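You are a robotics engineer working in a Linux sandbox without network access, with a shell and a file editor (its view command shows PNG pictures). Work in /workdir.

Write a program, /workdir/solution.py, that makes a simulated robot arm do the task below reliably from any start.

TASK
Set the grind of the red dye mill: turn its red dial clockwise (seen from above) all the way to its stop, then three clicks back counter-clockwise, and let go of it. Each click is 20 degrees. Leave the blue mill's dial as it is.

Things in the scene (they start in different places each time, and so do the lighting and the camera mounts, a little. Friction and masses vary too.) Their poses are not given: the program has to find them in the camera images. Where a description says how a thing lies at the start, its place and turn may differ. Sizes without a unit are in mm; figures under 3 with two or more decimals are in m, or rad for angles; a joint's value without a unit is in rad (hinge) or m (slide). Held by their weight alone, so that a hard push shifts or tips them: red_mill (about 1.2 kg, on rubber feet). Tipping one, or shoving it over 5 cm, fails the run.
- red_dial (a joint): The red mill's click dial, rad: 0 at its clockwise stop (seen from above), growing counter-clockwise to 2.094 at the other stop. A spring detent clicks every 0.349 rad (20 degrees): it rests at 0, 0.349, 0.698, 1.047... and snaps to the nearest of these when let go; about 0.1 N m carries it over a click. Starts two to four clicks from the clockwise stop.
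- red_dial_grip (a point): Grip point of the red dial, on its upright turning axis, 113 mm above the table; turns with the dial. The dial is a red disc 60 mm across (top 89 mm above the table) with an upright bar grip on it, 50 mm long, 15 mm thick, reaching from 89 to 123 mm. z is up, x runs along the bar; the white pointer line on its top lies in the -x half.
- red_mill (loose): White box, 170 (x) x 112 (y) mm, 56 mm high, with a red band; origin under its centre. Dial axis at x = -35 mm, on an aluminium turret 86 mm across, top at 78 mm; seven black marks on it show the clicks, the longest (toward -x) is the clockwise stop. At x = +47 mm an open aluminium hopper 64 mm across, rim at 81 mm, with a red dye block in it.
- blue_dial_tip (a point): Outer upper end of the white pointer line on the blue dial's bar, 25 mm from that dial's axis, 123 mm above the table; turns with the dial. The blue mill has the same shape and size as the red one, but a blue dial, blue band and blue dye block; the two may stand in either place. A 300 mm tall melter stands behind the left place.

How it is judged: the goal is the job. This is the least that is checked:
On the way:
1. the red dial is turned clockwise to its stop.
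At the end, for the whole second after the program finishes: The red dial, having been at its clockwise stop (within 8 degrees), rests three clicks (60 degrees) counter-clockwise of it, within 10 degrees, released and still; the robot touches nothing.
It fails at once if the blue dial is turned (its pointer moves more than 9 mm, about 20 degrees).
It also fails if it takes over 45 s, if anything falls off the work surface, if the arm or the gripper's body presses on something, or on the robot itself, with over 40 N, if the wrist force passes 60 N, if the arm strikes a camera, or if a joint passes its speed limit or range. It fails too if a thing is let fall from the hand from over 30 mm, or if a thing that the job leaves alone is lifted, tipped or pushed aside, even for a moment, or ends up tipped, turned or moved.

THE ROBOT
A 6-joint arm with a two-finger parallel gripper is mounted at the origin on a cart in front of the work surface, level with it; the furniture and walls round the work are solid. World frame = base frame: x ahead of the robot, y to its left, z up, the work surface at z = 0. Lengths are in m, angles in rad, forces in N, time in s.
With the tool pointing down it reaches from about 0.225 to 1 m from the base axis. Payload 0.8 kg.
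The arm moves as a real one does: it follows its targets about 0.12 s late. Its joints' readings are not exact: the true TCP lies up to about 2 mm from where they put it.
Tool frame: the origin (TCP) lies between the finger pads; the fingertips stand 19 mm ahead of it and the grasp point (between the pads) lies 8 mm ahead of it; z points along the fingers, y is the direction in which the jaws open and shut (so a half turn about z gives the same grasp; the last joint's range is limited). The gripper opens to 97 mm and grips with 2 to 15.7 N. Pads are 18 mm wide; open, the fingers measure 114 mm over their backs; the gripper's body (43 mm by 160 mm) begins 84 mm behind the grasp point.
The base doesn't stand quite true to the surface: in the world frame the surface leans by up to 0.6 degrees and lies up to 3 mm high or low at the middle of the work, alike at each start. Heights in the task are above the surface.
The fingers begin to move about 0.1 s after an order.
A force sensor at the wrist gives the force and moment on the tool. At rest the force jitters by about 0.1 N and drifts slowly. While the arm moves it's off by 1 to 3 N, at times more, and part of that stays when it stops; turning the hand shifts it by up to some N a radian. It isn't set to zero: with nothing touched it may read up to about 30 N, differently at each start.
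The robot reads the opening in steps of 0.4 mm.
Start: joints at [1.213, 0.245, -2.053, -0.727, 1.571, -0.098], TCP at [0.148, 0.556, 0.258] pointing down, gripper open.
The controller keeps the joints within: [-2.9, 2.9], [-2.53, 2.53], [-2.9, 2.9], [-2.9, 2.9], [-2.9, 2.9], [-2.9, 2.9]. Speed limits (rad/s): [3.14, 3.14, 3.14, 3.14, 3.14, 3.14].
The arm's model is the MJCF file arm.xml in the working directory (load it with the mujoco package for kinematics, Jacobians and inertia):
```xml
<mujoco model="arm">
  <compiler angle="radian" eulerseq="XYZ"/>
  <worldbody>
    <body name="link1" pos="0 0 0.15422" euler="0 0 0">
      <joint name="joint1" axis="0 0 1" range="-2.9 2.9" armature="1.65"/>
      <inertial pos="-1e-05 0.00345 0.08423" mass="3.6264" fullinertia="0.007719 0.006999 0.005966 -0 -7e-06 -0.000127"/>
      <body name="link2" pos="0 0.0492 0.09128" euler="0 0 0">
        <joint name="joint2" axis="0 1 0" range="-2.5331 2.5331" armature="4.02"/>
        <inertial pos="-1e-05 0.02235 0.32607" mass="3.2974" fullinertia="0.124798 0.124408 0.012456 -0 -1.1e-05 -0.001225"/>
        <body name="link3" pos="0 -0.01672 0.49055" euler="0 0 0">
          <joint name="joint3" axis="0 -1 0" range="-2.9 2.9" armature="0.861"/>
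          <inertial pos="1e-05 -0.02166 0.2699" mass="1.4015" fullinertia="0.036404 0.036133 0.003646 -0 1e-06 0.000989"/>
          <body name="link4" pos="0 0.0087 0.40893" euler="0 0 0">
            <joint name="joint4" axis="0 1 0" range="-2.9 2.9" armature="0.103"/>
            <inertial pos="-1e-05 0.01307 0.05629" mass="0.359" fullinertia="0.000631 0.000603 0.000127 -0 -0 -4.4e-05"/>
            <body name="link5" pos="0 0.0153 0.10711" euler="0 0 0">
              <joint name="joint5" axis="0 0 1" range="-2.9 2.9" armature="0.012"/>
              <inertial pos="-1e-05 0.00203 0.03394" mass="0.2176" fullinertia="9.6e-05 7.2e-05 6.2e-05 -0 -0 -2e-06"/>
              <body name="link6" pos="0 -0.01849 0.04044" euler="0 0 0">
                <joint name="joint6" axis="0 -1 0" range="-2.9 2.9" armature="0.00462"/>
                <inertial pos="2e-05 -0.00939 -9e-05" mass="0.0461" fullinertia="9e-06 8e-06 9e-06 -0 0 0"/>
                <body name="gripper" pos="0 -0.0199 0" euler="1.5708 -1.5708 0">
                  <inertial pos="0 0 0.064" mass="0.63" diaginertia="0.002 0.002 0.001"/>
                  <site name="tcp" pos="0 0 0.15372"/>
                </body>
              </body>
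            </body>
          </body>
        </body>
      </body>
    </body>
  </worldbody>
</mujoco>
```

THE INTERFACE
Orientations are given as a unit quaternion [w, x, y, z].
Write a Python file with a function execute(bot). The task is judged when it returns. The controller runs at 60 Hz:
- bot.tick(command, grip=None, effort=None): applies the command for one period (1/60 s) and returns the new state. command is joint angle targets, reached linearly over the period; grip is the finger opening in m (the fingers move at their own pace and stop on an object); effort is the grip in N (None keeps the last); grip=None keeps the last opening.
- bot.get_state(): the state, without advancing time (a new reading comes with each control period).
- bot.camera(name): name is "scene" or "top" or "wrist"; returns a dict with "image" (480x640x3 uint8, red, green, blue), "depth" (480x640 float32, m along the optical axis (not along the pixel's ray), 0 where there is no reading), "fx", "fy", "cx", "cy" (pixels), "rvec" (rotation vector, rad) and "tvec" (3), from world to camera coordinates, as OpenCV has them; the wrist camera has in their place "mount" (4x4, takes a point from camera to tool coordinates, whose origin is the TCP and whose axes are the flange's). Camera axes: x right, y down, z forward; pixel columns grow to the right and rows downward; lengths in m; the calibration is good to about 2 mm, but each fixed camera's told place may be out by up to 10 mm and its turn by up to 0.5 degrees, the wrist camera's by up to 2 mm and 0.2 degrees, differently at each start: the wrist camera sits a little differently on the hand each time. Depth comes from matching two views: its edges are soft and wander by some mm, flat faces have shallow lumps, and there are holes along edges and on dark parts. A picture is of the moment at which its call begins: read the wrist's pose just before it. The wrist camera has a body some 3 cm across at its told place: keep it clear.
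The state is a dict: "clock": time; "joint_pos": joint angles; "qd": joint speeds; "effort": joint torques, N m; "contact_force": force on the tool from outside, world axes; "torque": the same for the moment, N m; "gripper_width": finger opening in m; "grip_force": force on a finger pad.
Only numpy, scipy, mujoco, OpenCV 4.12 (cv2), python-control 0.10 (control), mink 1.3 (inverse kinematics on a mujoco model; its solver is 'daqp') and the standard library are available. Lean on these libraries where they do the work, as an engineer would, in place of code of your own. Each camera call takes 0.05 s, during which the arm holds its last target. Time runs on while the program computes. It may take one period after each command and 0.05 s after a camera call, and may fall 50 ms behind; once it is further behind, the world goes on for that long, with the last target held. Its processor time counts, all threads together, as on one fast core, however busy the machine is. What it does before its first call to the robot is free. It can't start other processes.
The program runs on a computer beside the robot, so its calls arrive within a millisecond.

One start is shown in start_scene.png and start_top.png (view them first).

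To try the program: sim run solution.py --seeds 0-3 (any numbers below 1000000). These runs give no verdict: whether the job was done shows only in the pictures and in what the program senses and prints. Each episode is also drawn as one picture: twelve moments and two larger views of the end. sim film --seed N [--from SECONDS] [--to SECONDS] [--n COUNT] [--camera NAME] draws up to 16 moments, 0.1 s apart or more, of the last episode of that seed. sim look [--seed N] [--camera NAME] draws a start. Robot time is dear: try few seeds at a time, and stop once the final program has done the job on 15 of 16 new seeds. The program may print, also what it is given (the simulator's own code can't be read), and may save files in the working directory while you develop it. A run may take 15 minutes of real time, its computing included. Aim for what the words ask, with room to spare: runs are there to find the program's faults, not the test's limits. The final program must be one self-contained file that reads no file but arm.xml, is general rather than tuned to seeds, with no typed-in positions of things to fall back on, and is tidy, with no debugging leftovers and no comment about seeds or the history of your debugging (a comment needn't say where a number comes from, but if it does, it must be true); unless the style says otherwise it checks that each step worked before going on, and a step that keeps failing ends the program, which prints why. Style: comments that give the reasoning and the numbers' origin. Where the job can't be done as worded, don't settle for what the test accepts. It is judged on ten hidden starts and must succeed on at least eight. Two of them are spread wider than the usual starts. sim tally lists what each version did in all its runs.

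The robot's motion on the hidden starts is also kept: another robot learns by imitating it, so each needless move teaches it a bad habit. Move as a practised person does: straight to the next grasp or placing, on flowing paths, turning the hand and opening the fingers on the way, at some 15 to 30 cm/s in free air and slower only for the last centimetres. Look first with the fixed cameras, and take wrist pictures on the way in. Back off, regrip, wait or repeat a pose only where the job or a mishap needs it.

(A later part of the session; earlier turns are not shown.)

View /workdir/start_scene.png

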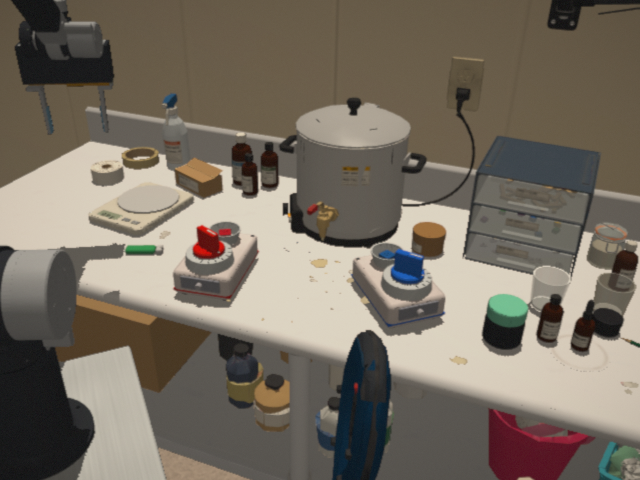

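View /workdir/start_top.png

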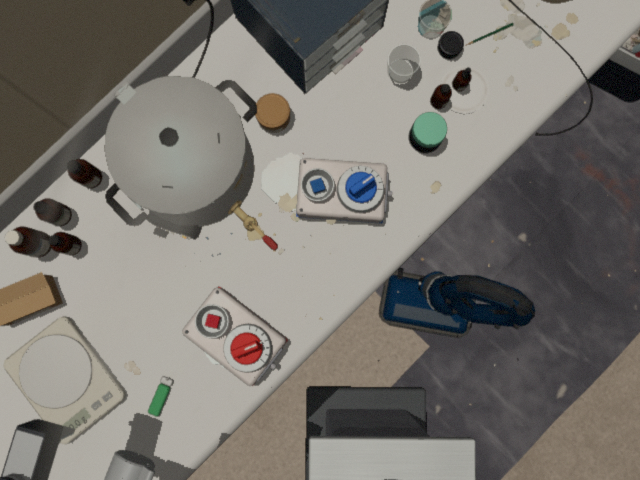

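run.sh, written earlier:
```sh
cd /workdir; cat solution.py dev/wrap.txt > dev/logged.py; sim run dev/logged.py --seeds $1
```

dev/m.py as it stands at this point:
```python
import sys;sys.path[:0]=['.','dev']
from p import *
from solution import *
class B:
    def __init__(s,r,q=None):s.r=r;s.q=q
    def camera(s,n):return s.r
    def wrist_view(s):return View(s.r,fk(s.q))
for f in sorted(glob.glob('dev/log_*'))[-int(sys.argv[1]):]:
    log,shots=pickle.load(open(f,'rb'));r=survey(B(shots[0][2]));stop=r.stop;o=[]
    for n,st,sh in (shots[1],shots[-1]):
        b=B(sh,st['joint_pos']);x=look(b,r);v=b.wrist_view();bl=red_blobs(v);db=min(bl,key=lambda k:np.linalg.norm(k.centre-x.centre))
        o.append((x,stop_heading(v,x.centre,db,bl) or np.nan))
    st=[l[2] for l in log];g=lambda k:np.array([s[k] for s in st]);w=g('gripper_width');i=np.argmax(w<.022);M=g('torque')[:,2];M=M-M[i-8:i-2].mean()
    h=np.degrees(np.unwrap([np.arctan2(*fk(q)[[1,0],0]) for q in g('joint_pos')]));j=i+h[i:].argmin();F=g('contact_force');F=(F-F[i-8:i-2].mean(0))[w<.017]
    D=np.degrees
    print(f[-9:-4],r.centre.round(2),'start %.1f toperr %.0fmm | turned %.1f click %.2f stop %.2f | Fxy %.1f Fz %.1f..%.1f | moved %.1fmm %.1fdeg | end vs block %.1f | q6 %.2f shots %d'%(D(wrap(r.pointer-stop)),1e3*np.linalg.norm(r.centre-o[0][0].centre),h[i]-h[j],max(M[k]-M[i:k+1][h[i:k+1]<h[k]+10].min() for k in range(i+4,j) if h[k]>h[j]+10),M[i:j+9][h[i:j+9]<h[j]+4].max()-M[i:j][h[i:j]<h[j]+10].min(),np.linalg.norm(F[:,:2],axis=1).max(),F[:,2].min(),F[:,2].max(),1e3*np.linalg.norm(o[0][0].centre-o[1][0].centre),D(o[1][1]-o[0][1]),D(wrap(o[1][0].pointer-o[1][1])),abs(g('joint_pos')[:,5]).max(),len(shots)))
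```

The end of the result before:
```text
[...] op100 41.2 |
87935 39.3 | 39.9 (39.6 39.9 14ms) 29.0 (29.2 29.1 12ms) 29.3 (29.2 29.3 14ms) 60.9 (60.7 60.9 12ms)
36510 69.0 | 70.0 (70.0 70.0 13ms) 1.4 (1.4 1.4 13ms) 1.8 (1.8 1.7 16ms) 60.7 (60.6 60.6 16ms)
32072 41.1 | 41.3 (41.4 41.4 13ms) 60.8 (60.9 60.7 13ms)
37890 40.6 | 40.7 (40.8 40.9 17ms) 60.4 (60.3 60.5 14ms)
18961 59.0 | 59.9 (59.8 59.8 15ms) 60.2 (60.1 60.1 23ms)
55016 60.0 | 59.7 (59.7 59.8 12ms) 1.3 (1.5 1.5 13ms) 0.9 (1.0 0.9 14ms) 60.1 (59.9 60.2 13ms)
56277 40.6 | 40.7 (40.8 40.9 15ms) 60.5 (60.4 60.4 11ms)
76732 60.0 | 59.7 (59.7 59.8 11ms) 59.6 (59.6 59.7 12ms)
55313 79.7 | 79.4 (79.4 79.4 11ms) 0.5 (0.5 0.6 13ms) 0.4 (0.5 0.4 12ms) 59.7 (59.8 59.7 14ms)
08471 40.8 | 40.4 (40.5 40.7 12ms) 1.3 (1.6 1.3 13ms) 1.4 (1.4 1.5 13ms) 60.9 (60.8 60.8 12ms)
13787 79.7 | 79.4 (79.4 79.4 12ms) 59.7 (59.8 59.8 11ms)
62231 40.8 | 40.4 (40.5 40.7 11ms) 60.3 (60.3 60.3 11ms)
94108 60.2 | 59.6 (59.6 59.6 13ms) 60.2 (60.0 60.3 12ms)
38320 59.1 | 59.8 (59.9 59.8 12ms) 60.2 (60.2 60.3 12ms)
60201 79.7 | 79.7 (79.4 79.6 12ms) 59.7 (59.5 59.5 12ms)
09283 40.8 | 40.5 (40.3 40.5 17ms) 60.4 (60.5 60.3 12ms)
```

```bash
cd /workdir; python3 - <<'E'
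import sys,pickle,glob;sys.path[:0]=['.']
from solution import *
s=pickle.load(open(sorted(glob.glob('dev/log_*'))[0],'rb'))[1][1][2];im=s['image'].astype(float);print((im[225:240,200:260,1]/im[225:240,200:260,0]).mean(), im[215,240],im[200,270])
E
mv dev/log_* dev/old; for s in 100 102 107; do sh dev/run.sh $s; done; sed -i 's/stop_heading(v,x.centre,db,bl) or np.nan/x.stop/' dev/m.py; python3 dev/m.py 3; cat solution.py
```

```text
0.9871177005600634 [173. 172. 169.] [171. 168. 163.]
seed 100: ran (9.33 s)
  peaks (forces smoothed over 0.04 s; joint_speed as a share of its limit): {'wrist_N': 22.17, 'joint_speed': 0.33}
  printed:
    Done: the red dial rests 60.8 degrees from its stop.
    dev/log_1799226511046919298.pkl
seed 100 drawn, picture: /workdir/pics/film_35_100.png
1 run
seed 102: ran (9.33 s)
  peaks (forces smoothed over 0.04 s; joint_speed as a share of its limit): {'wrist_N': 10.56, 'joint_speed': 0.37}
  printed:
    Done: the red dial rests 60.0 degrees from its stop.
    dev/log_1799226545573391399.pkl
seed 102 drawn, picture: /workdir/pics/film_36_102.png
1 run
seed 107: ran (10.43 s)
  peaks (forces smoothed over 0.04 s; joint_speed as a share of its limit): {'wrist_N': 18.17, 'joint_speed': 0.39}
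  printed:
    Done: the red dial rests 60.5 degrees from its stop.
    dev/log_1799226577987753763.pkl
seed 107 drawn, picture: /workdir/pics/film_37_107.png
1 run
19298 [ 0.6  -0.01] start 41.2 toperr 12mm | turned 41.1 click 0.27 stop 0.36 | Fxy 13.3 Fz -0.9..18.8 | moved 1.1mm 0.0deg | end vs block 60.8 | q6 1.74 shots 3
91399 [0.62 0.03] start 39.3 toperr 15mm | turned 41.7 click 0.27 stop 0.38 | Fxy 6.7 Fz -2.3..9.4 | moved 1.9mm -0.2deg | end vs block 60.0 | q6 2.58 shots 3
53763 [ 0.65 -0.09] start 69.0 toperr 7mm | turned 72.1 click 0.30 stop 0.42 | Fxy 10.5 Fz -3.7..15.0 | moved 1.8mm -1.1deg | end vs block 60.5 | q6 2.60 shots 3
"""Set the red dye mill's dial: clockwise to its stop, three clicks back, let go.

The top camera finds the dial and the wrist camera refines it on the way down.
The hand pinches the dial's bar from above with the last joint on the dial's
axis, so the whole turn is a twist of the wrist. The pictures say where the stop
should be, the moment at the wrist says when it is reached, and a last picture
from above confirms the setting.

Headings are angles about world z, counter-clockwise seen from above.
"""
from dataclasses import dataclass

import cv2
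import mink
import mujoco
import numpy as np
from scipy.ndimage import map_coordinates
from scipy.optimize import least_squares

# The mill, from the task's description (m, rad; heights above the table).
DISC_RADIUS = 0.030
TURRET_TOP, DISC_TOP, BAR_TOP = 0.078, 0.089, 0.123
BAR_LENGTH, BAR_THICKNESS = 0.050, 0.015
HOPPER_OFFSET = 0.082           # dial at x = -35 mm, hopper at x = +47 mm
CLICK = np.radians(20)
MARKS = CLICK * np.arange(7)    # the black marks on the turret, from the stop
SETTING = 3 * CLICK

# The mill, as measured with the wrist's camera and force sensor.
BLOCK_TOP = 0.075               # top of the dye block in the hopper
MARK_RADII = np.linspace(0.037, 0.040, 4)       # every mark spans these radii
STOP_RISE = 0.32                # N m: a click rises by up to 0.30, the stop by 0.42 or more
JAM_RISE = 0.45                 # N m: about where the mill starts to twist on its feet
CLICK_FADE = 0.6                # N m/rad: how a click's moment falls off after its peak
WIND_UP = np.radians(1.2)       # the hand leads the dial by about this at STOP_RISE

# The robot, from its description.
DT = 1 / 60
LAG = 0.12                      # s: the arm follows its targets this late
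FINGERTIP = 0.019               # fingertips ahead of the TCP
GRIP_EFFORT = 15.7              # full grip, as the narrow pads must carry the stop's moment
WRIST_RANGE = 2.9 - 0.2         # last joint's range, less a margin

# TCP heights.
GRASP_HEIGHT = DISC_TOP + 0.010 + FINGERTIP     # fingertips 10 mm clear of the disc
LOOK_HEIGHT = 0.21              # the fingers do not hide the dial, and there is room to correct
CRUISE_HEIGHT = 0.24            # the gripper's body, 76 mm higher, is above the 300 mm melter

OPENING = 0.060                 # 22 mm either side of the bar: the top camera's worst error
TRAVEL_SPEED = 0.28             # m/s
SWING_SPEED = 2.0               # rad/s: peak for the empty hand, against a limit of 3.14
TURN_SPEED = 1.0                # rad/s, on the dial
CREEP_SPEED = 0.08              # rad/s: the arm's lag then adds half a degree at the stop
BUMP_FORCE = 12.0               # N: well above the sensor's 1 to 3 N error in motion
ATTEMPTS = 3


class Failure(Exception):
    """A step did not work; the message says why."""


def wrap(angle):
    return (angle + np.pi) % (2 * np.pi) - np.pi


def wrap_half(angle):
    """Wrap for things that look the same after a half turn: the bar and the grasp."""
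    return wrap(2 * angle) / 2


def unit(heading):
    return np.stack([np.cos(heading), np.sin(heading)], axis=-1)


def ease(u):
    """Minimum-jerk blend from 0 to 1."""
    u = np.clip(u, 0, 1)
    return u ** 3 * (10 - 15 * u + 6 * u ** 2)


# ---------------------------------------------------------------- seeing

@dataclass
class Dial:
    centre: np.ndarray          # world x, y of the turning axis
    table: float                # world z of the table under it
    pointer: float              # heading of the white line
    stop: float                 # heading of the line at the clockwise stop

    @property
    def angle(self):
        return wrap(self.pointer - self.stop)


@dataclass
class Blob:
    pixels: np.ndarray          # (column, row) pairs
    heights: np.ndarray         # world z of those with a depth reading
    centre: np.ndarray          # world x, y on the level of the disc
    area: float                 # of its convex hull on that level


class View:
    """A picture with its camera's pose in the world."""

    def __init__(self, shot, tool_pose=None):
        self.shot = shot
        # Glare adds grey to the whole picture; the darkest pixels show how much.
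        black = np.percentile(shot["image"][::4, ::4, 1], 0.5)
        self.red, self.green, self.blue = cv2.split(shot["image"].astype(np.float32) - float(black))
        if tool_pose is None:
            self.rotation = cv2.Rodrigues(shot["rvec"])[0].T
            self.origin = -self.rotation @ shot["tvec"]
        else:
            pose = tool_pose @ shot["mount"]
            self.rotation, self.origin = pose[:3, :3], pose[:3, 3]

    def rays(self, pixels):
        """World directions of (column, row) pixels, scaled to unit depth."""
        s = self.shot
        xy = (pixels - [s["cx"], s["cy"]]) / [s["fx"], s["fy"]]
        return np.column_stack([xy, np.ones(len(xy))]) @ self.rotation.T

    def project(self, points):
        """(column, row) of world points."""
        s = self.shot
        local = (points - self.origin) @ self.rotation
        return local[..., :2] / local[..., 2:] * [s["fx"], s["fy"]] + [s["cx"], s["cy"]]

    def on_level(self, pixels, z):
        """World x, y where the pixels' rays reach height z (one height or several).

        The mill's known heights place an edge far better than the soft depth does.
        """
        rays = self.rays(pixels)
        drop = np.asarray(z)[..., None, None] - self.origin[2]
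        return self.origin[:2] + drop * rays[:, :2] / rays[:, 2:]

    def heights(self, pixels):
        """World z of those of the pixels that have a depth reading."""
        depth = self.shot["depth"][pixels[:, 1], pixels[:, 0]]
        return (self.origin[2] + depth * self.rays(pixels)[:, 2])[depth > 0]

    def pixel_size(self, z):
        return (self.origin[2] - z) / self.shot["fx"]


def red_blobs(view):
    """Red patches of 1 cm2 or more at about the mill's height, largest first."""
    # Ratios hold in light and in shadow. Green over red measures below 0.65 on the dial,
    # even on a shaded side with a sheen, and above 0.8 on the white mill in warm light.
    # The floor keeps out noise in black parts, the last test orange and brown.
    excess = view.red - np.maximum(view.green, view.blue)
    mask = (excess > 0.3 * view.red) & (excess > 15) & (view.green - view.blue < 0.4 * excess)
    _, labels, stats, _ = cv2.connectedComponentsWithStats(mask.astype(np.uint8))
    areas = stats[1:, cv2.CC_STAT_AREA] * view.pixel_size(DISC_TOP) ** 2
    blobs = []
    for label in 1 + np.flatnonzero(areas > 1e-4):
        x, y, w, h, _ = stats[label]
        pixels = np.argwhere(labels[y:y + h, x:x + w] == label)[:, ::-1] + [x, y]
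        heights = view.heights(pixels)
        if len(heights) and 0.03 < np.median(heights) < 0.15:
            hull = view.on_level(cv2.convexHull(pixels.astype(np.int32))[:, 0], DISC_TOP)
            blobs.append(Blob(pixels, heights, view.on_level(pixels, DISC_TOP).mean(axis=0),
                              cv2.contourArea(hull.astype(np.float32))))
    return sorted(blobs, key=lambda blob: -blob.area)


def outline_and_line(view, blob):
    """Pixels of a red patch's outline and of the white line in it; None without a line."""
    # Closing with a disc 8 mm or more across fills in the line, which is thinner.
    size = 2 * int(0.004 / view.pixel_size(BAR_TOP)) + 3
    corner = blob.pixels.min(axis=0) - size
    local = blob.pixels - corner
    mask = np.zeros(local.max(axis=0)[::-1] + size + 1, np.uint8)
    mask[local[:, 1], local[:, 0]] = 1
    whole = cv2.morphologyEx(mask, cv2.MORPH_CLOSE,
                             cv2.getStructuringElement(cv2.MORPH_ELLIPSE, (size, size)))
    outline = max(cv2.findContours(whole, cv2.RETR_EXTERNAL, cv2.CHAIN_APPROX_NONE)[0], key=len)
    cv2.drawContours(whole, [outline], 0, 1, cv2.FILLED)

    # The line is pale, and also brighter in green than the dial, which a shaded side
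    # with a sheen is not. The outermost pixels blend with the turret and are left out.
    rows, columns = np.nonzero(cv2.erode(whole, np.ones((3, 3), np.uint8)))
    inside = rows + corner[1], columns + corner[0]
    red, green = view.red[inside], view.green[inside]
    white = np.zeros_like(mask)
    white[rows, columns] = (green > 0.6 * red) & (green > np.median(green) + 10)
    count, labels, stats, _ = cv2.connectedComponentsWithStats(white)
    if count < 2:
        return None
    line = np.argwhere(labels == 1 + stats[1:, cv2.CC_STAT_AREA].argmax())[:, ::-1]
    return outline[:, 0] + corner, line + corner


def fit_dial(view, blob, table):
    """Match disc, bar and line to a red patch; returns (centre, pointer heading) or None."""
    if not 0.6 < blob.area / (np.pi * DISC_RADIUS ** 2) < 1.8:
        return None
    parts = outline_and_line(view, blob)
    if parts is None:
        return None
    # A ray through the outline grazes the disc or the bar at some height.
    by_disc = view.on_level(parts[0], table + np.linspace(TURRET_TOP, DISC_TOP, 3))
    by_bar = view.on_level(parts[0], table + np.linspace(DISC_TOP, BAR_TOP, 8))
    line = view.on_level(parts[1], table + BAR_TOP)

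    def misfit(params):
        # bleed: how far the colour threshold puts the outline outside the true edge.
        centre, heading, bleed = params[:2], params[2], params[3]
        axes = np.column_stack([unit(heading), unit(heading + np.pi / 2)])
        disc = np.linalg.norm(by_disc - centre, axis=2).min(axis=0) - DISC_RADIUS
        bar = np.abs((by_bar - centre) @ axes) - [BAR_LENGTH / 2, BAR_THICKNESS / 2]
        edge = np.minimum(disc, np.maximum(bar[..., 0], bar[..., 1]).min(axis=0)) - bleed
        return np.concatenate([edge, (line - centre) @ axes[:, 1]])

    dx, dy = line.mean(axis=0) - blob.centre
    fit = least_squares(misfit, [*blob.centre, np.arctan2(dy, dx), 0], loss="soft_l1",
                        f_scale=0.002, x_scale=[1, 1, 1 / DISC_RADIUS, 1],
                        ftol=1e-4, gtol=None, max_nfev=15)
    centre, heading, bleed = fit.x[:2], fit.x[2], fit.x[3]
    # The line lies in one half of the bar, so its middle is some 13 mm from the axis.
    along = (line.mean(axis=0) - centre) @ unit(heading)
    if np.median(np.abs(fit.fun)) > 0.0015 or abs(bleed) > 0.004 or not 0.005 < along < 0.022:
        return None
    return centre, wrap(heading)


def stop_by_block(view, centre, dial_blob, blobs):
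    """The stop's heading, roughly: straight away from the dye block. None if that is unseen."""
    # The block lies lower than the dial, unlike the melter's red tap handle.
    offsets = [centre - view.on_level(blob.pixels, BLOCK_TOP).mean(axis=0) for blob in blobs
               if np.median(blob.heights) < np.median(dial_blob.heights)]
    for offset in offsets:
        if abs(np.linalg.norm(offset) - HOPPER_OFFSET) < 0.012:
            return np.arctan2(offset[1], offset[0])
    return None


def stop_by_marks(view, centre, table, rough):
    """Refine the stop's heading by sliding the pattern of marks under half a click each way."""
    def brightness(headings):
        xy = centre + MARK_RADII[:, None] * unit(headings)[..., None, :]
        pixels = view.project(np.insert(xy, 2, table + TURRET_TOP, axis=-1))
        return map_coordinates(view.green, [pixels[..., 1], pixels[..., 0]], order=1).mean(axis=-1)

    trials = rough + np.linspace(-0.45, 0.45, 73) * CLICK
    marks = trials[:, None] + MARKS
    # A mark is darker than the turret on both sides of it, which a shadow's edge is not.
    beside = np.minimum(brightness(marks - CLICK / 5), brightness(marks + CLICK / 5))
    contrast = np.clip(1 - brightness(marks) / np.maximum(beside, 20), 0, 1).mean(axis=1)
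    return trials[contrast.argmax()] if contrast.max() > 0.15 else rough


def survey(bot):
    """The red dial, from the top camera."""
    for _ in range(ATTEMPTS):
        view = View(bot.camera("top"))
        blobs = red_blobs(view)
        for blob in blobs:
            # This camera's depth is 1 cm out, so the table's nominal level serves better.
            fit = fit_dial(view, blob, table=0.0)
            if fit is None:
                continue
            centre, pointer = fit
            stop = stop_by_block(view, centre, blob, blobs)
            if stop is not None:
                return Dial(centre, 0.0, pointer, stop)
    raise Failure("the top camera shows no red dial with a red dye block beside it")


def look(arm, known):
    """The known dial as the wrist camera now sees it."""
    for _ in range(ATTEMPTS):
        view = arm.wrist_view()
        blobs = red_blobs(view)
        for blob in blobs:
            # The disc's top makes up most of the patch, and the bar lies above it.
            table = np.percentile(blob.heights, 30) - DISC_TOP
            near = np.linalg.norm(blob.centre - known.centre) < 0.05
            fit = fit_dial(view, blob, table) if near else None
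            if fit is None:
                continue
            centre, pointer = fit
            # A finger may hide some or all of the dye block.
            rough = stop_by_block(view, centre, blob, blobs)
            stop = stop_by_marks(view, centre, table, known.stop if rough is None else rough)
            return Dial(centre, table, pointer, stop)
    raise Failure("the wrist camera does not show the dial")


# ---------------------------------------------------------------- moving

class Arm:
    """Streams poses of the downward-pointing hand: TCP position and heading of tool x."""

    def __init__(self, bot):
        model = mujoco.MjModel.from_xml_path("arm.xml")
        self.target = mink.Configuration(model)
        self.measured = mink.Configuration(model)
        self.task = mink.FrameTask("tcp", "site", position_cost=1.0, orientation_cost=0.3)
        self.limits = [mink.ConfigurationLimit(model)]
        self.bot = bot
        self.state = bot.get_state()
        self.target.update(self.state["joint_pos"])
        pose = self.pose()
        self.position, self.heading = pose[:3, 3], np.arctan2(pose[1, 0], pose[0, 0])

    def pose(self):
        """The measured tool pose, 4x4."""
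        self.measured.update(self.state["joint_pos"])
        return self.measured.get_transform_frame_to_world("tcp", "site").as_matrix()

    def measured_heading(self):
        pose = self.pose()
        return self.heading + wrap(np.arctan2(pose[1, 0], pose[0, 0]) - self.heading)

    def step(self, position=None, heading=None, grip=None):
        """Advance one period; what is not given stays as it was."""
        if position is not None:
            self.position = position
        if heading is not None:
            self.heading = heading
        down = mink.SO3.from_z_radians(self.heading) @ mink.SO3.from_x_radians(np.pi)
        self.task.set_target(mink.SE3.from_rotation_and_translation(down, self.position))
        for _ in range(2):
            velocity = mink.solve_ik(self.target, [self.task], DT, "daqp", 1e-8, limits=self.limits)
            self.target.integrate_inplace(velocity, DT)
        self.state = self.bot.tick(self.target.q, grip=grip, effort=GRIP_EFFORT)

    def wrist_view(self):
        self.state = self.bot.get_state()
        pose = self.pose()
        return View(self.bot.camera("wrist"), pose)


class Resistance:
    """How sharply the dial resists a turn in one direction (+1 counter-clockwise).

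    The sensor's zero was seen to shift by some 0.3 N m per radian the hand turns, as
    much as the stop itself gives. So only the rise within the last half click counts.
    """

    def __init__(self, arm, direction):
        self.arm, self.direction = arm, direction
        self.readings = []

    def rise(self):
        heading = self.arm.measured_heading()
        moment = -self.direction * self.arm.state["torque"][2]
        self.readings.append((heading, moment))
        return moment - min(m for h, m in self.readings if abs(h - heading) < CLICK / 2)


def periods(seconds):
    return round(seconds / DT)


def progress(length, speed, rise, fall):
    """Distance covered at each period of a move with smooth speed ramps (rise, fall in s)."""
    duration = max(length / speed + (rise + fall) / 2, rise + fall)
    t = np.arange(DT, duration, DT)
    covered = np.cumsum(ease(t / rise) * ease((duration - t) / fall))
    return length * covered / covered[-1]


def approach_path(start, goal, swing):
    """Straight over, round a corner, straight down, while the last joint turns by `swing`.

    Returns the TCP positions, one per period, and how many periods the swing may take.
    """
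    corner = np.array([*goal[:2], min(CRUISE_HEIGHT, start[2])])
    enter = corner + (start - corner) * 0.10 / max(np.linalg.norm(start - corner), 0.10)
    leave = (corner + goal) / 2
    u = np.linspace(0, 1, 30)[:, None]
    bend = (1 - u) ** 2 * enter + 2 * u * (1 - u) * corner + u ** 2 * leave
    points = np.vstack([start, bend, goal])
    along = np.r_[0, np.cumsum(np.linalg.norm(np.diff(points, axis=0), axis=1))]
    # The long fall makes the descent gentle and leaves time for the wrist's correction.
    covered = progress(along[-1], TRAVEL_SPEED, rise=0.5, fall=1.5)
    # The swing ends about where the wrist camera looks, well above the bar. A short path
    # is slowed down to allow for it (a minimum-jerk blend peaks at 1.875 times its mean).
    allowed = max(np.argmax(np.interp(covered, along, points[:, 2]) < LOOK_HEIGHT), periods(0.5))
    needed = max(allowed, periods(1.875 * abs(swing) / SWING_SPEED))
    count = round(len(covered) * needed / allowed)
    covered = np.interp(np.linspace(0, 1, count), np.linspace(0, 1, len(covered)), covered)
    return np.column_stack([np.interp(covered, along, axis) for axis in points.T]), needed


def last_joint(position, heading):
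    """With the hand down, the last joint stands near the arm's bearing less the heading."""
    return np.arctan2(position[1], position[0]) - heading


def grasp_heading(arm, dial):
    """The nearest heading along the bar from which the last joint can make the whole turn."""
    sweep = np.array([0, -dial.angle, SETTING - dial.angle])
    nearest = arm.heading + wrap_half(dial.pointer - arm.heading)
    for heading in sorted(nearest + np.pi * np.arange(-1, 2), key=lambda h: abs(h - arm.heading)):
        if np.all(np.abs(last_joint(dial.centre, heading + sweep)) < WRIST_RANGE):
            return heading
    raise Failure("the turn does not fit in the wrist's range")


# ---------------------------------------------------------------- the job

def reach(arm, dial):
    """Bring the fingers either side of the bar in one move; returns the refined Dial."""
    first, last = arm.heading, grasp_heading(arm, dial)
    goal = np.array([*dial.centre, dial.table + GRASP_HEIGHT])
    swing = last_joint(goal, last) - last_joint(arm.position, first)
    path, turning = approach_path(arm.position, goal, swing)
    seen, seen_at, correction = None, 0, np.zeros(4)
    usual_force = arm.state["contact_force"]
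    for i, point in enumerate(path):
        shift = correction * ease((i - seen_at) * DT / 0.45)
        # The fingers take 0.4 s to reach the bar, so they start as the arm settles.
        closing = len(path) - i <= periods(0.25)
        arm.step(point + shift[:3], first + (last - first) * ease(i / turning) + shift[3],
                 grip=0.0 if closing else OPENING)

        # The sensor's zero drifts as the hand turns; a bump is a sudden change.
        surprise = arm.state["contact_force"] - usual_force
        usual_force = usual_force + surprise * DT / 0.5
        if np.linalg.norm(surprise) > BUMP_FORCE:
            raise Failure("the hand bumped into something on its way to the dial")

        if seen is None and arm.pose()[2, 3] < LOOK_HEIGHT:
            seen, seen_at = look(arm, dial), i
            correction = np.r_[seen.centre - dial.centre, seen.table - dial.table,
                               wrap_half(seen.pointer - last)]
    return seen


def holds_bar(arm):
    return (arm.state["grip_force"] > 0.8 * GRIP_EFFORT
            and abs(arm.state["gripper_width"] - BAR_THICKNESS) < 0.003)


def pinch(arm):
    """Wait for the closing fingers to hold the bar."""
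    for _ in range(periods(1.0)):
        arm.step(grip=0.0)
        if holds_bar(arm):
            return
    width = arm.state["gripper_width"]
    raise Failure(f"the fingers closed to {width * 1000:.1f} mm and do not hold the bar")


def turn_to_stop(arm, angle):
    """Turn clockwise until the stop, `angle` away, is felt; returns the hand's heading at it.

    The TCP stays put: lifting would take weight off the feet that keep the mill still.
    """
    resistance = Resistance(arm, -1)
    expected = arm.heading - angle
    deceleration = 2.5          # rad/s2: down to a creep within the last click
    for i in range(periods(6.0)):
        braking_room = max(arm.heading - expected, 0)
        speed = min(TURN_SPEED * ease(i * DT / 0.3),
                    np.sqrt(CREEP_SPEED ** 2 + 2 * deceleration * braking_room))
        arm.step(heading=arm.heading - speed * DT)
        rise, beyond = resistance.rise(), expected - arm.measured_heading()
        # A click's moment fades past its peak while the stop's lasts, so the threshold
        # may fade too: that finds the stop even if the mill slips before STOP_RISE.
        threshold = STOP_RISE - CLICK_FADE * max(beyond - 2 * WIND_UP, 0)
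        if beyond > -CLICK / 2 and rise > threshold:
            return arm.measured_heading() + WIND_UP
        if rise > JAM_RISE:
            raise Failure("the dial jammed short of its stop")
        if beyond > CLICK / 2:
            break
    raise Failure("the stop was not felt where the picture put it")


def turn_back(arm, hand_at_stop):
    """Turn to the setting, counted from where the stop was felt.

    The hand goes right to the click: midway between two, friction can hold the dial.
    """
    resistance = Resistance(arm, +1)
    first = arm.heading
    for turned in progress(hand_at_stop + SETTING - first, TURN_SPEED, rise=0.3, fall=0.4):
        arm.step(heading=first + turned)
        # Within half a click of the stop, the grip's unwinding would count as a rise.
        if arm.measured_heading() > hand_at_stop + CLICK / 2 and resistance.rise() > JAM_RISE:
            raise Failure("the dial jammed on the way back")
    if not holds_bar(arm):
        raise Failure("the bar slipped in the fingers")


def let_go(arm):
    """Open the fingers and rise straight up to where the wrist camera sees the dial."""
    for _ in range(periods(1.0)):
        arm.step(grip=OPENING)
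        if arm.state["gripper_width"] > BAR_THICKNESS + 0.005:
            break
    else:
        raise Failure("the fingers do not open")
    start = arm.position
    for height in progress(max(LOOK_HEIGHT - start[2], 0), 0.2, rise=0.3, fall=0.4):
        arm.step(start + [0, 0, height])
    for _ in range(periods(LAG)):
        arm.step()


def set_dial(arm):
    """Do the job, taking hold again after a mishap; returns the angle seen at the end."""
    dial = survey(arm.bot)
    for _ in range(ATTEMPTS):
        turned = False
        try:
            dial = reach(arm, dial)
            pinch(arm)
            turn_back(arm, turn_to_stop(arm, dial.angle))
            turned = True
        except Failure as mishap:
            print(f"Mishap: {mishap}.")
        let_go(arm)
        dial = look(arm, dial)
        if turned:
            if abs(dial.angle - SETTING) < CLICK / 3:
                return dial.angle
            print(f"Mishap: the dial rests {np.degrees(dial.angle):.0f} degrees from its stop.")
    raise Failure(f"the dial is not set after {ATTEMPTS} attempts")


def execute(bot):
    try:
        result = set_dial(Arm(bot))
        print(f"Done: the red dial rests {np.degrees(result):.1f} degrees from its stop.")
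    except Failure as failure:
        print(f"Stopped: {failure}.")
```

```bash
cd /workdir; python3 - <<'E'
s=open('solution.py').read()
def r(x,y):
    global s
    assert x in s,x
    s=s.replace(x,y)
r('''    # Ratios hold in light and in shadow. Green over red measures below 0.65 on the dial,
    # even on a shaded side with a sheen, and above 0.8 on the white mill in warm light.
    # The floor keeps out noise in black parts, the last test orange and brown.
''','''    # A ratio holds in light and in shadow. This one is loose because on a shaded side of
    # the bar, under a sheen, red leads by only about a third. The floor keeps out noise
    # in black parts, the last test orange and brown.
''')
r('a click rises by up to 0.30, the stop by 0.42 or more','just over a click\'s rise, which is 0.23 to 0.30')
open('solution.py','w').write(s)
E
sim run solution.py --seeds 300-307 | grep -v drawn
```

```text
seed 300: ran (8.68 s)
  peaks (forces smoothed over 0.04 s; joint_speed as a share of its limit): {'wrist_N': 18.94, 'joint_speed': 0.54}
  printed:
    Done: the red dial rests 59.7 degrees from its stop.
seed 301: ran (8.38 s)
  peaks (forces smoothed over 0.04 s; joint_speed as a share of its limit): {'wrist_N': 8.02, 'joint_speed': 0.43}
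  printed:
    Done: the red dial rests 59.1 degrees from its stop.
seed 302: ran (9.42 s)
  peaks (forces smoothed over 0.04 s; joint_speed as a share of its limit): {'wrist_N': 32.93, 'joint_speed': 0.47}
  printed:
    Done: the red dial rests 60.2 degrees from its stop.
seed 303: ran (8.28 s)
  peaks (forces smoothed over 0.04 s; joint_speed as a share of its limit): {'wrist_N': 18.15, 'joint_speed': 0.36}
  printed:
    Done: the red dial rests 60.3 degrees from its stop.
seed 304: ran (9.65 s)
  peaks (forces smoothed over 0.04 s; joint_speed as a share of its limit): {'wrist_N': 18.76, 'joint_speed': 0.33}
  printed:
    Done: the red dial rests 60.4 degrees from its stop.
seed 305: ran (8.2 s)
  peaks (forces smoothed over 0.04 s; joint_speed as a share of its limit): {'wrist_N': 7.7, 'joint_speed': 0.56}
  printed:
    Done: the red dial rests 60.0 degrees from its stop.
seed 306: ran (8.32 s)
  peaks (forces smoothed over 0.04 s; joint_speed as a share of its limit): {'wrist_N': 11.49, 'joint_speed': 0.47}
  printed:
    Done: the red dial rests 60.1 degrees from its stop.
seed 307: ran (9.68 s)
  peaks (forces smoothed over 0.04 s; joint_speed as a share of its limit): {'wrist_N': 8.22, 'joint_speed': 0.34}
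  printed:
    Done: the red dial rests 60.1 degrees from its stop.
8 run
```

```bash
cd /workdir; sim run solution.py --seeds 308-315 | grep -v drawn; python3 - <<'E'
import cv2,glob,numpy as np
O=[]
for s in range(300,316):
    im=cv2.imread(glob.glob(f'pics/film_*_{s}.png')[0]);t=np.hstack([im[775:1025,170:430],cv2.resize(im[675:,600:],(333,250),interpolation=3)]);cv2.putText(t,str(s),(4,20),0,.7,(0,120,0),2);O.append(t)
cv2.imwrite('dev/o.png',np.vstack([np.hstack(O[i:i+4]) for i in range(0,16,4)]))
E
cp pics/film_*_302.png dev/f302.png; sim tally | tail -20
```

View /workdir/dev/o.png

View /workdir/dev/f302.png

```text
seed 308: ran (8.52 s)
  peaks (forces smoothed over 0.04 s; joint_speed as a share of its limit): {'wrist_N': 26.11, 'joint_speed': 0.54}
  printed:
    Done: the red dial rests 60.2 degrees from its stop.
seed 309: ran (9.88 s)
  peaks (forces smoothed over 0.04 s; joint_speed as a share of its limit): {'wrist_N': 4.62, 'joint_speed': 0.33}
  printed:
    Done: the red dial rests 60.4 degrees from its stop.
seed 310: ran (9.07 s)
  peaks (forces smoothed over 0.04 s; joint_speed as a share of its limit): {'wrist_N': 3.31, 'joint_speed': 0.33}
  printed:
    Done: the red dial rests 60.5 degrees from its stop.
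seed 311: ran (9.58 s)
  peaks (forces smoothed over 0.04 s; joint_speed as a share of its limit): {'wrist_N': 5.93, 'joint_speed': 0.37}
  printed:
    Done: the red dial rests 59.7 degrees from its stop.
seed 312: ran (10.38 s)
  peaks (forces smoothed over 0.04 s; joint_speed as a share of its limit): {'wrist_N': 15.13, 'joint_speed': 0.37}
  printed:
    Done: the red dial rests 60.0 degrees from its stop.
seed 313: ran (9.95 s)
  peaks (forces smoothed over 0.04 s; joint_speed as a share of its limit): {'wrist_N': 23.43, 'joint_speed': 0.37}
  printed:
    Done: the red dial rests 60.1 degrees from its stop.
seed 314: ran (8.75 s)
  peaks (forces smoothed over 0.04 s; joint_speed as a share of its limit): {'wrist_N': 7.66, 'joint_speed': 0.45}
  printed:
    Done: the red dial rests 60.4 degrees from its stop.
seed 315: ran (9.15 s)
  peaks (forces smoothed over 0.04 s; joint_speed as a share of its limit): {'wrist_N': 20.23, 'joint_speed': 0.33}
  printed:
    Done: the red dial rests 60.1 degrees from its stop.
8 run
version 1, dev/snap.py: 6 runs, on seeds 0-5; peak wrist force 0 N, highest fall 0 mm, largest shift of a thing to be left alone 0 mm
version 2, dev/logged.py: 2 runs, on seeds 0-1; peak wrist force 17 N, highest fall 0 mm, largest shift of a thing to be left alone 0 mm
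version 3, dev/logged.py: 4 runs, on seeds 1-4; peak wrist force 20 N, highest fall 0 mm, largest shift of a thing to be left alone 0 mm
version 4, dev/logged.py: 4 runs, on seeds 1-2,5-6; peak wrist force 23 N, highest fall 0 mm, largest shift of a thing to be left alone 0 mm
version 5, dev/logged.py: 4 runs, on seeds 5-8; peak wrist force 23 N, highest fall 0 mm, largest shift of a thing to be left alone 0 mm
version 6, dev/tilt.py: 2 runs, on seeds 5-6; peak wrist force 28 N, highest fall 0 mm, largest shift of a thing to be left alone 0 mm
version 7, dev/fault.py: 1 runs, on seeds 9; peak wrist force 13 N, highest fall 0 mm, largest shift of a thing to be left alone 0 mm
version 8, solution.py: 8 runs, on seeds 100-107; peak wrist force 28 N, highest fall 0 mm, largest shift of a thing to be left alone 0 mm
version 9, dev/logged.py: 3 runs, on seeds 100,102,107; peak wrist force 14 N, highest fall 0 mm, largest shift of a thing to be left alone 0 mm
version 10, dev/logged.py: 3 runs, on seeds 100,102,107; peak wrist force 22 N, highest fall 0 mm, largest shift of a thing to be left alone 0 mm
version 11, solution.py as it stands: 16 runs, on seeds 300-315; peak wrist force 33 N, highest fall 0 mm, largest shift of a thing to be left alone 0 mm
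```

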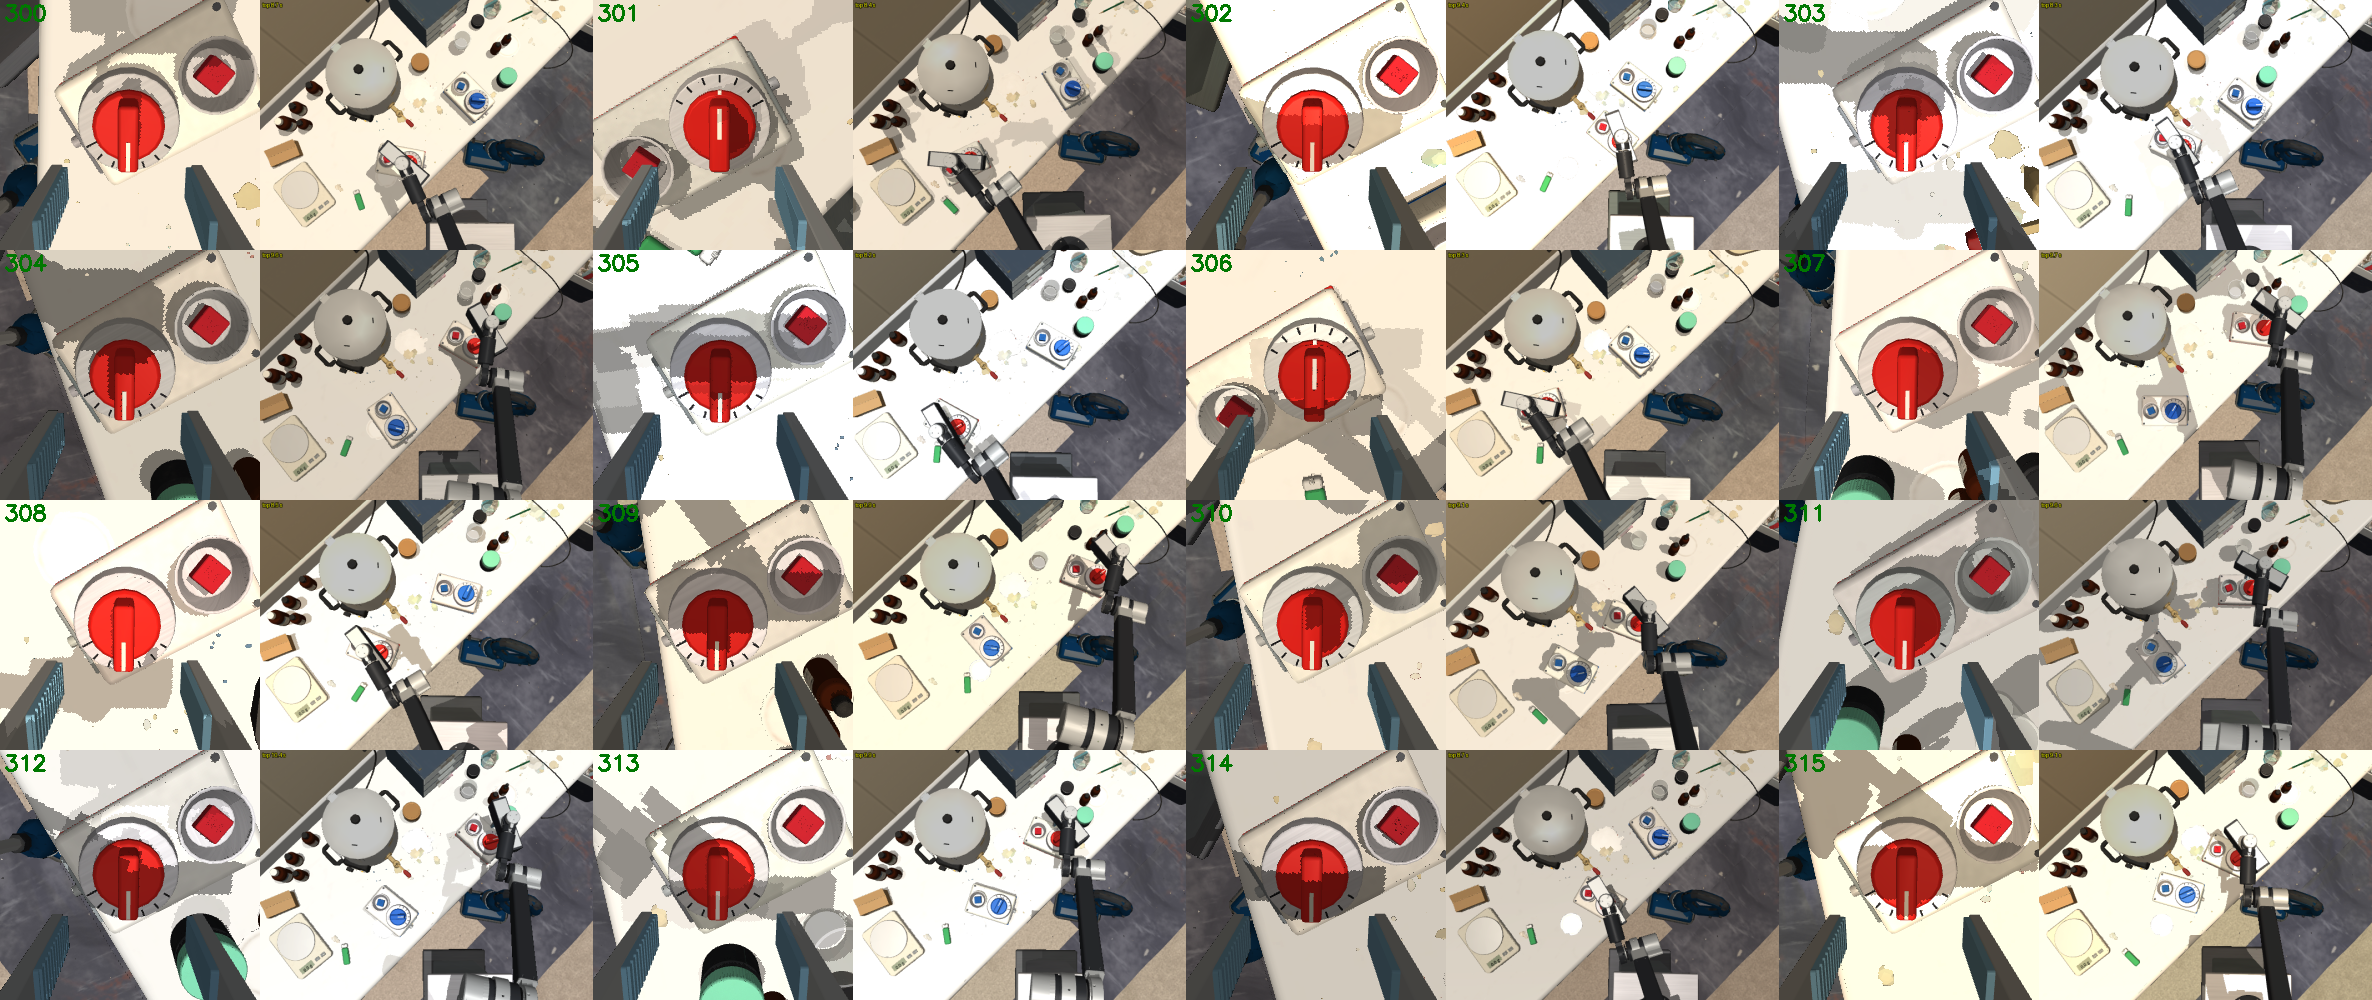

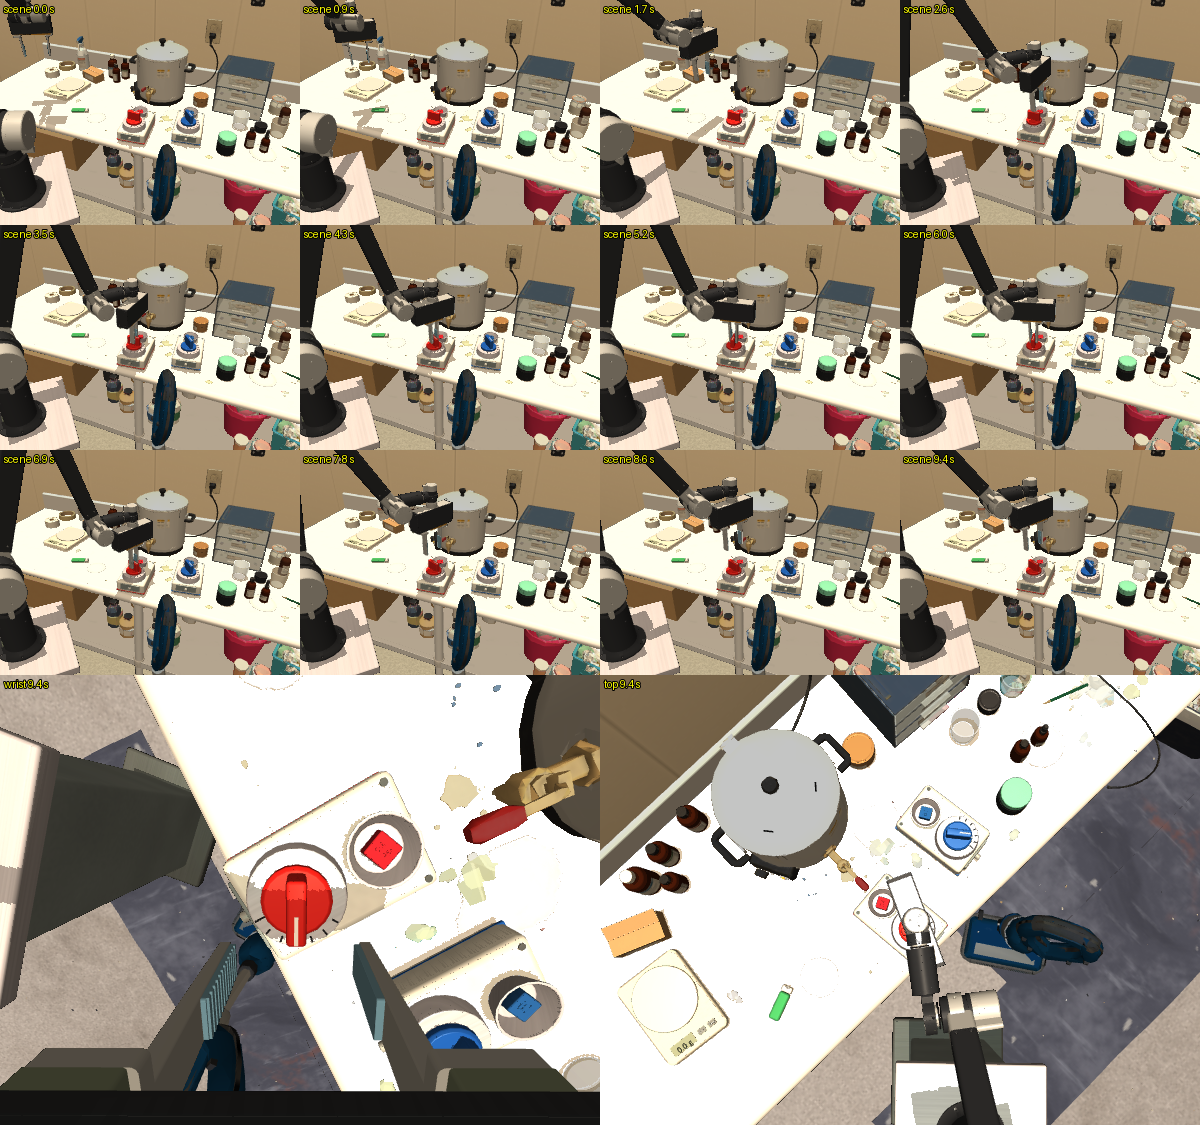

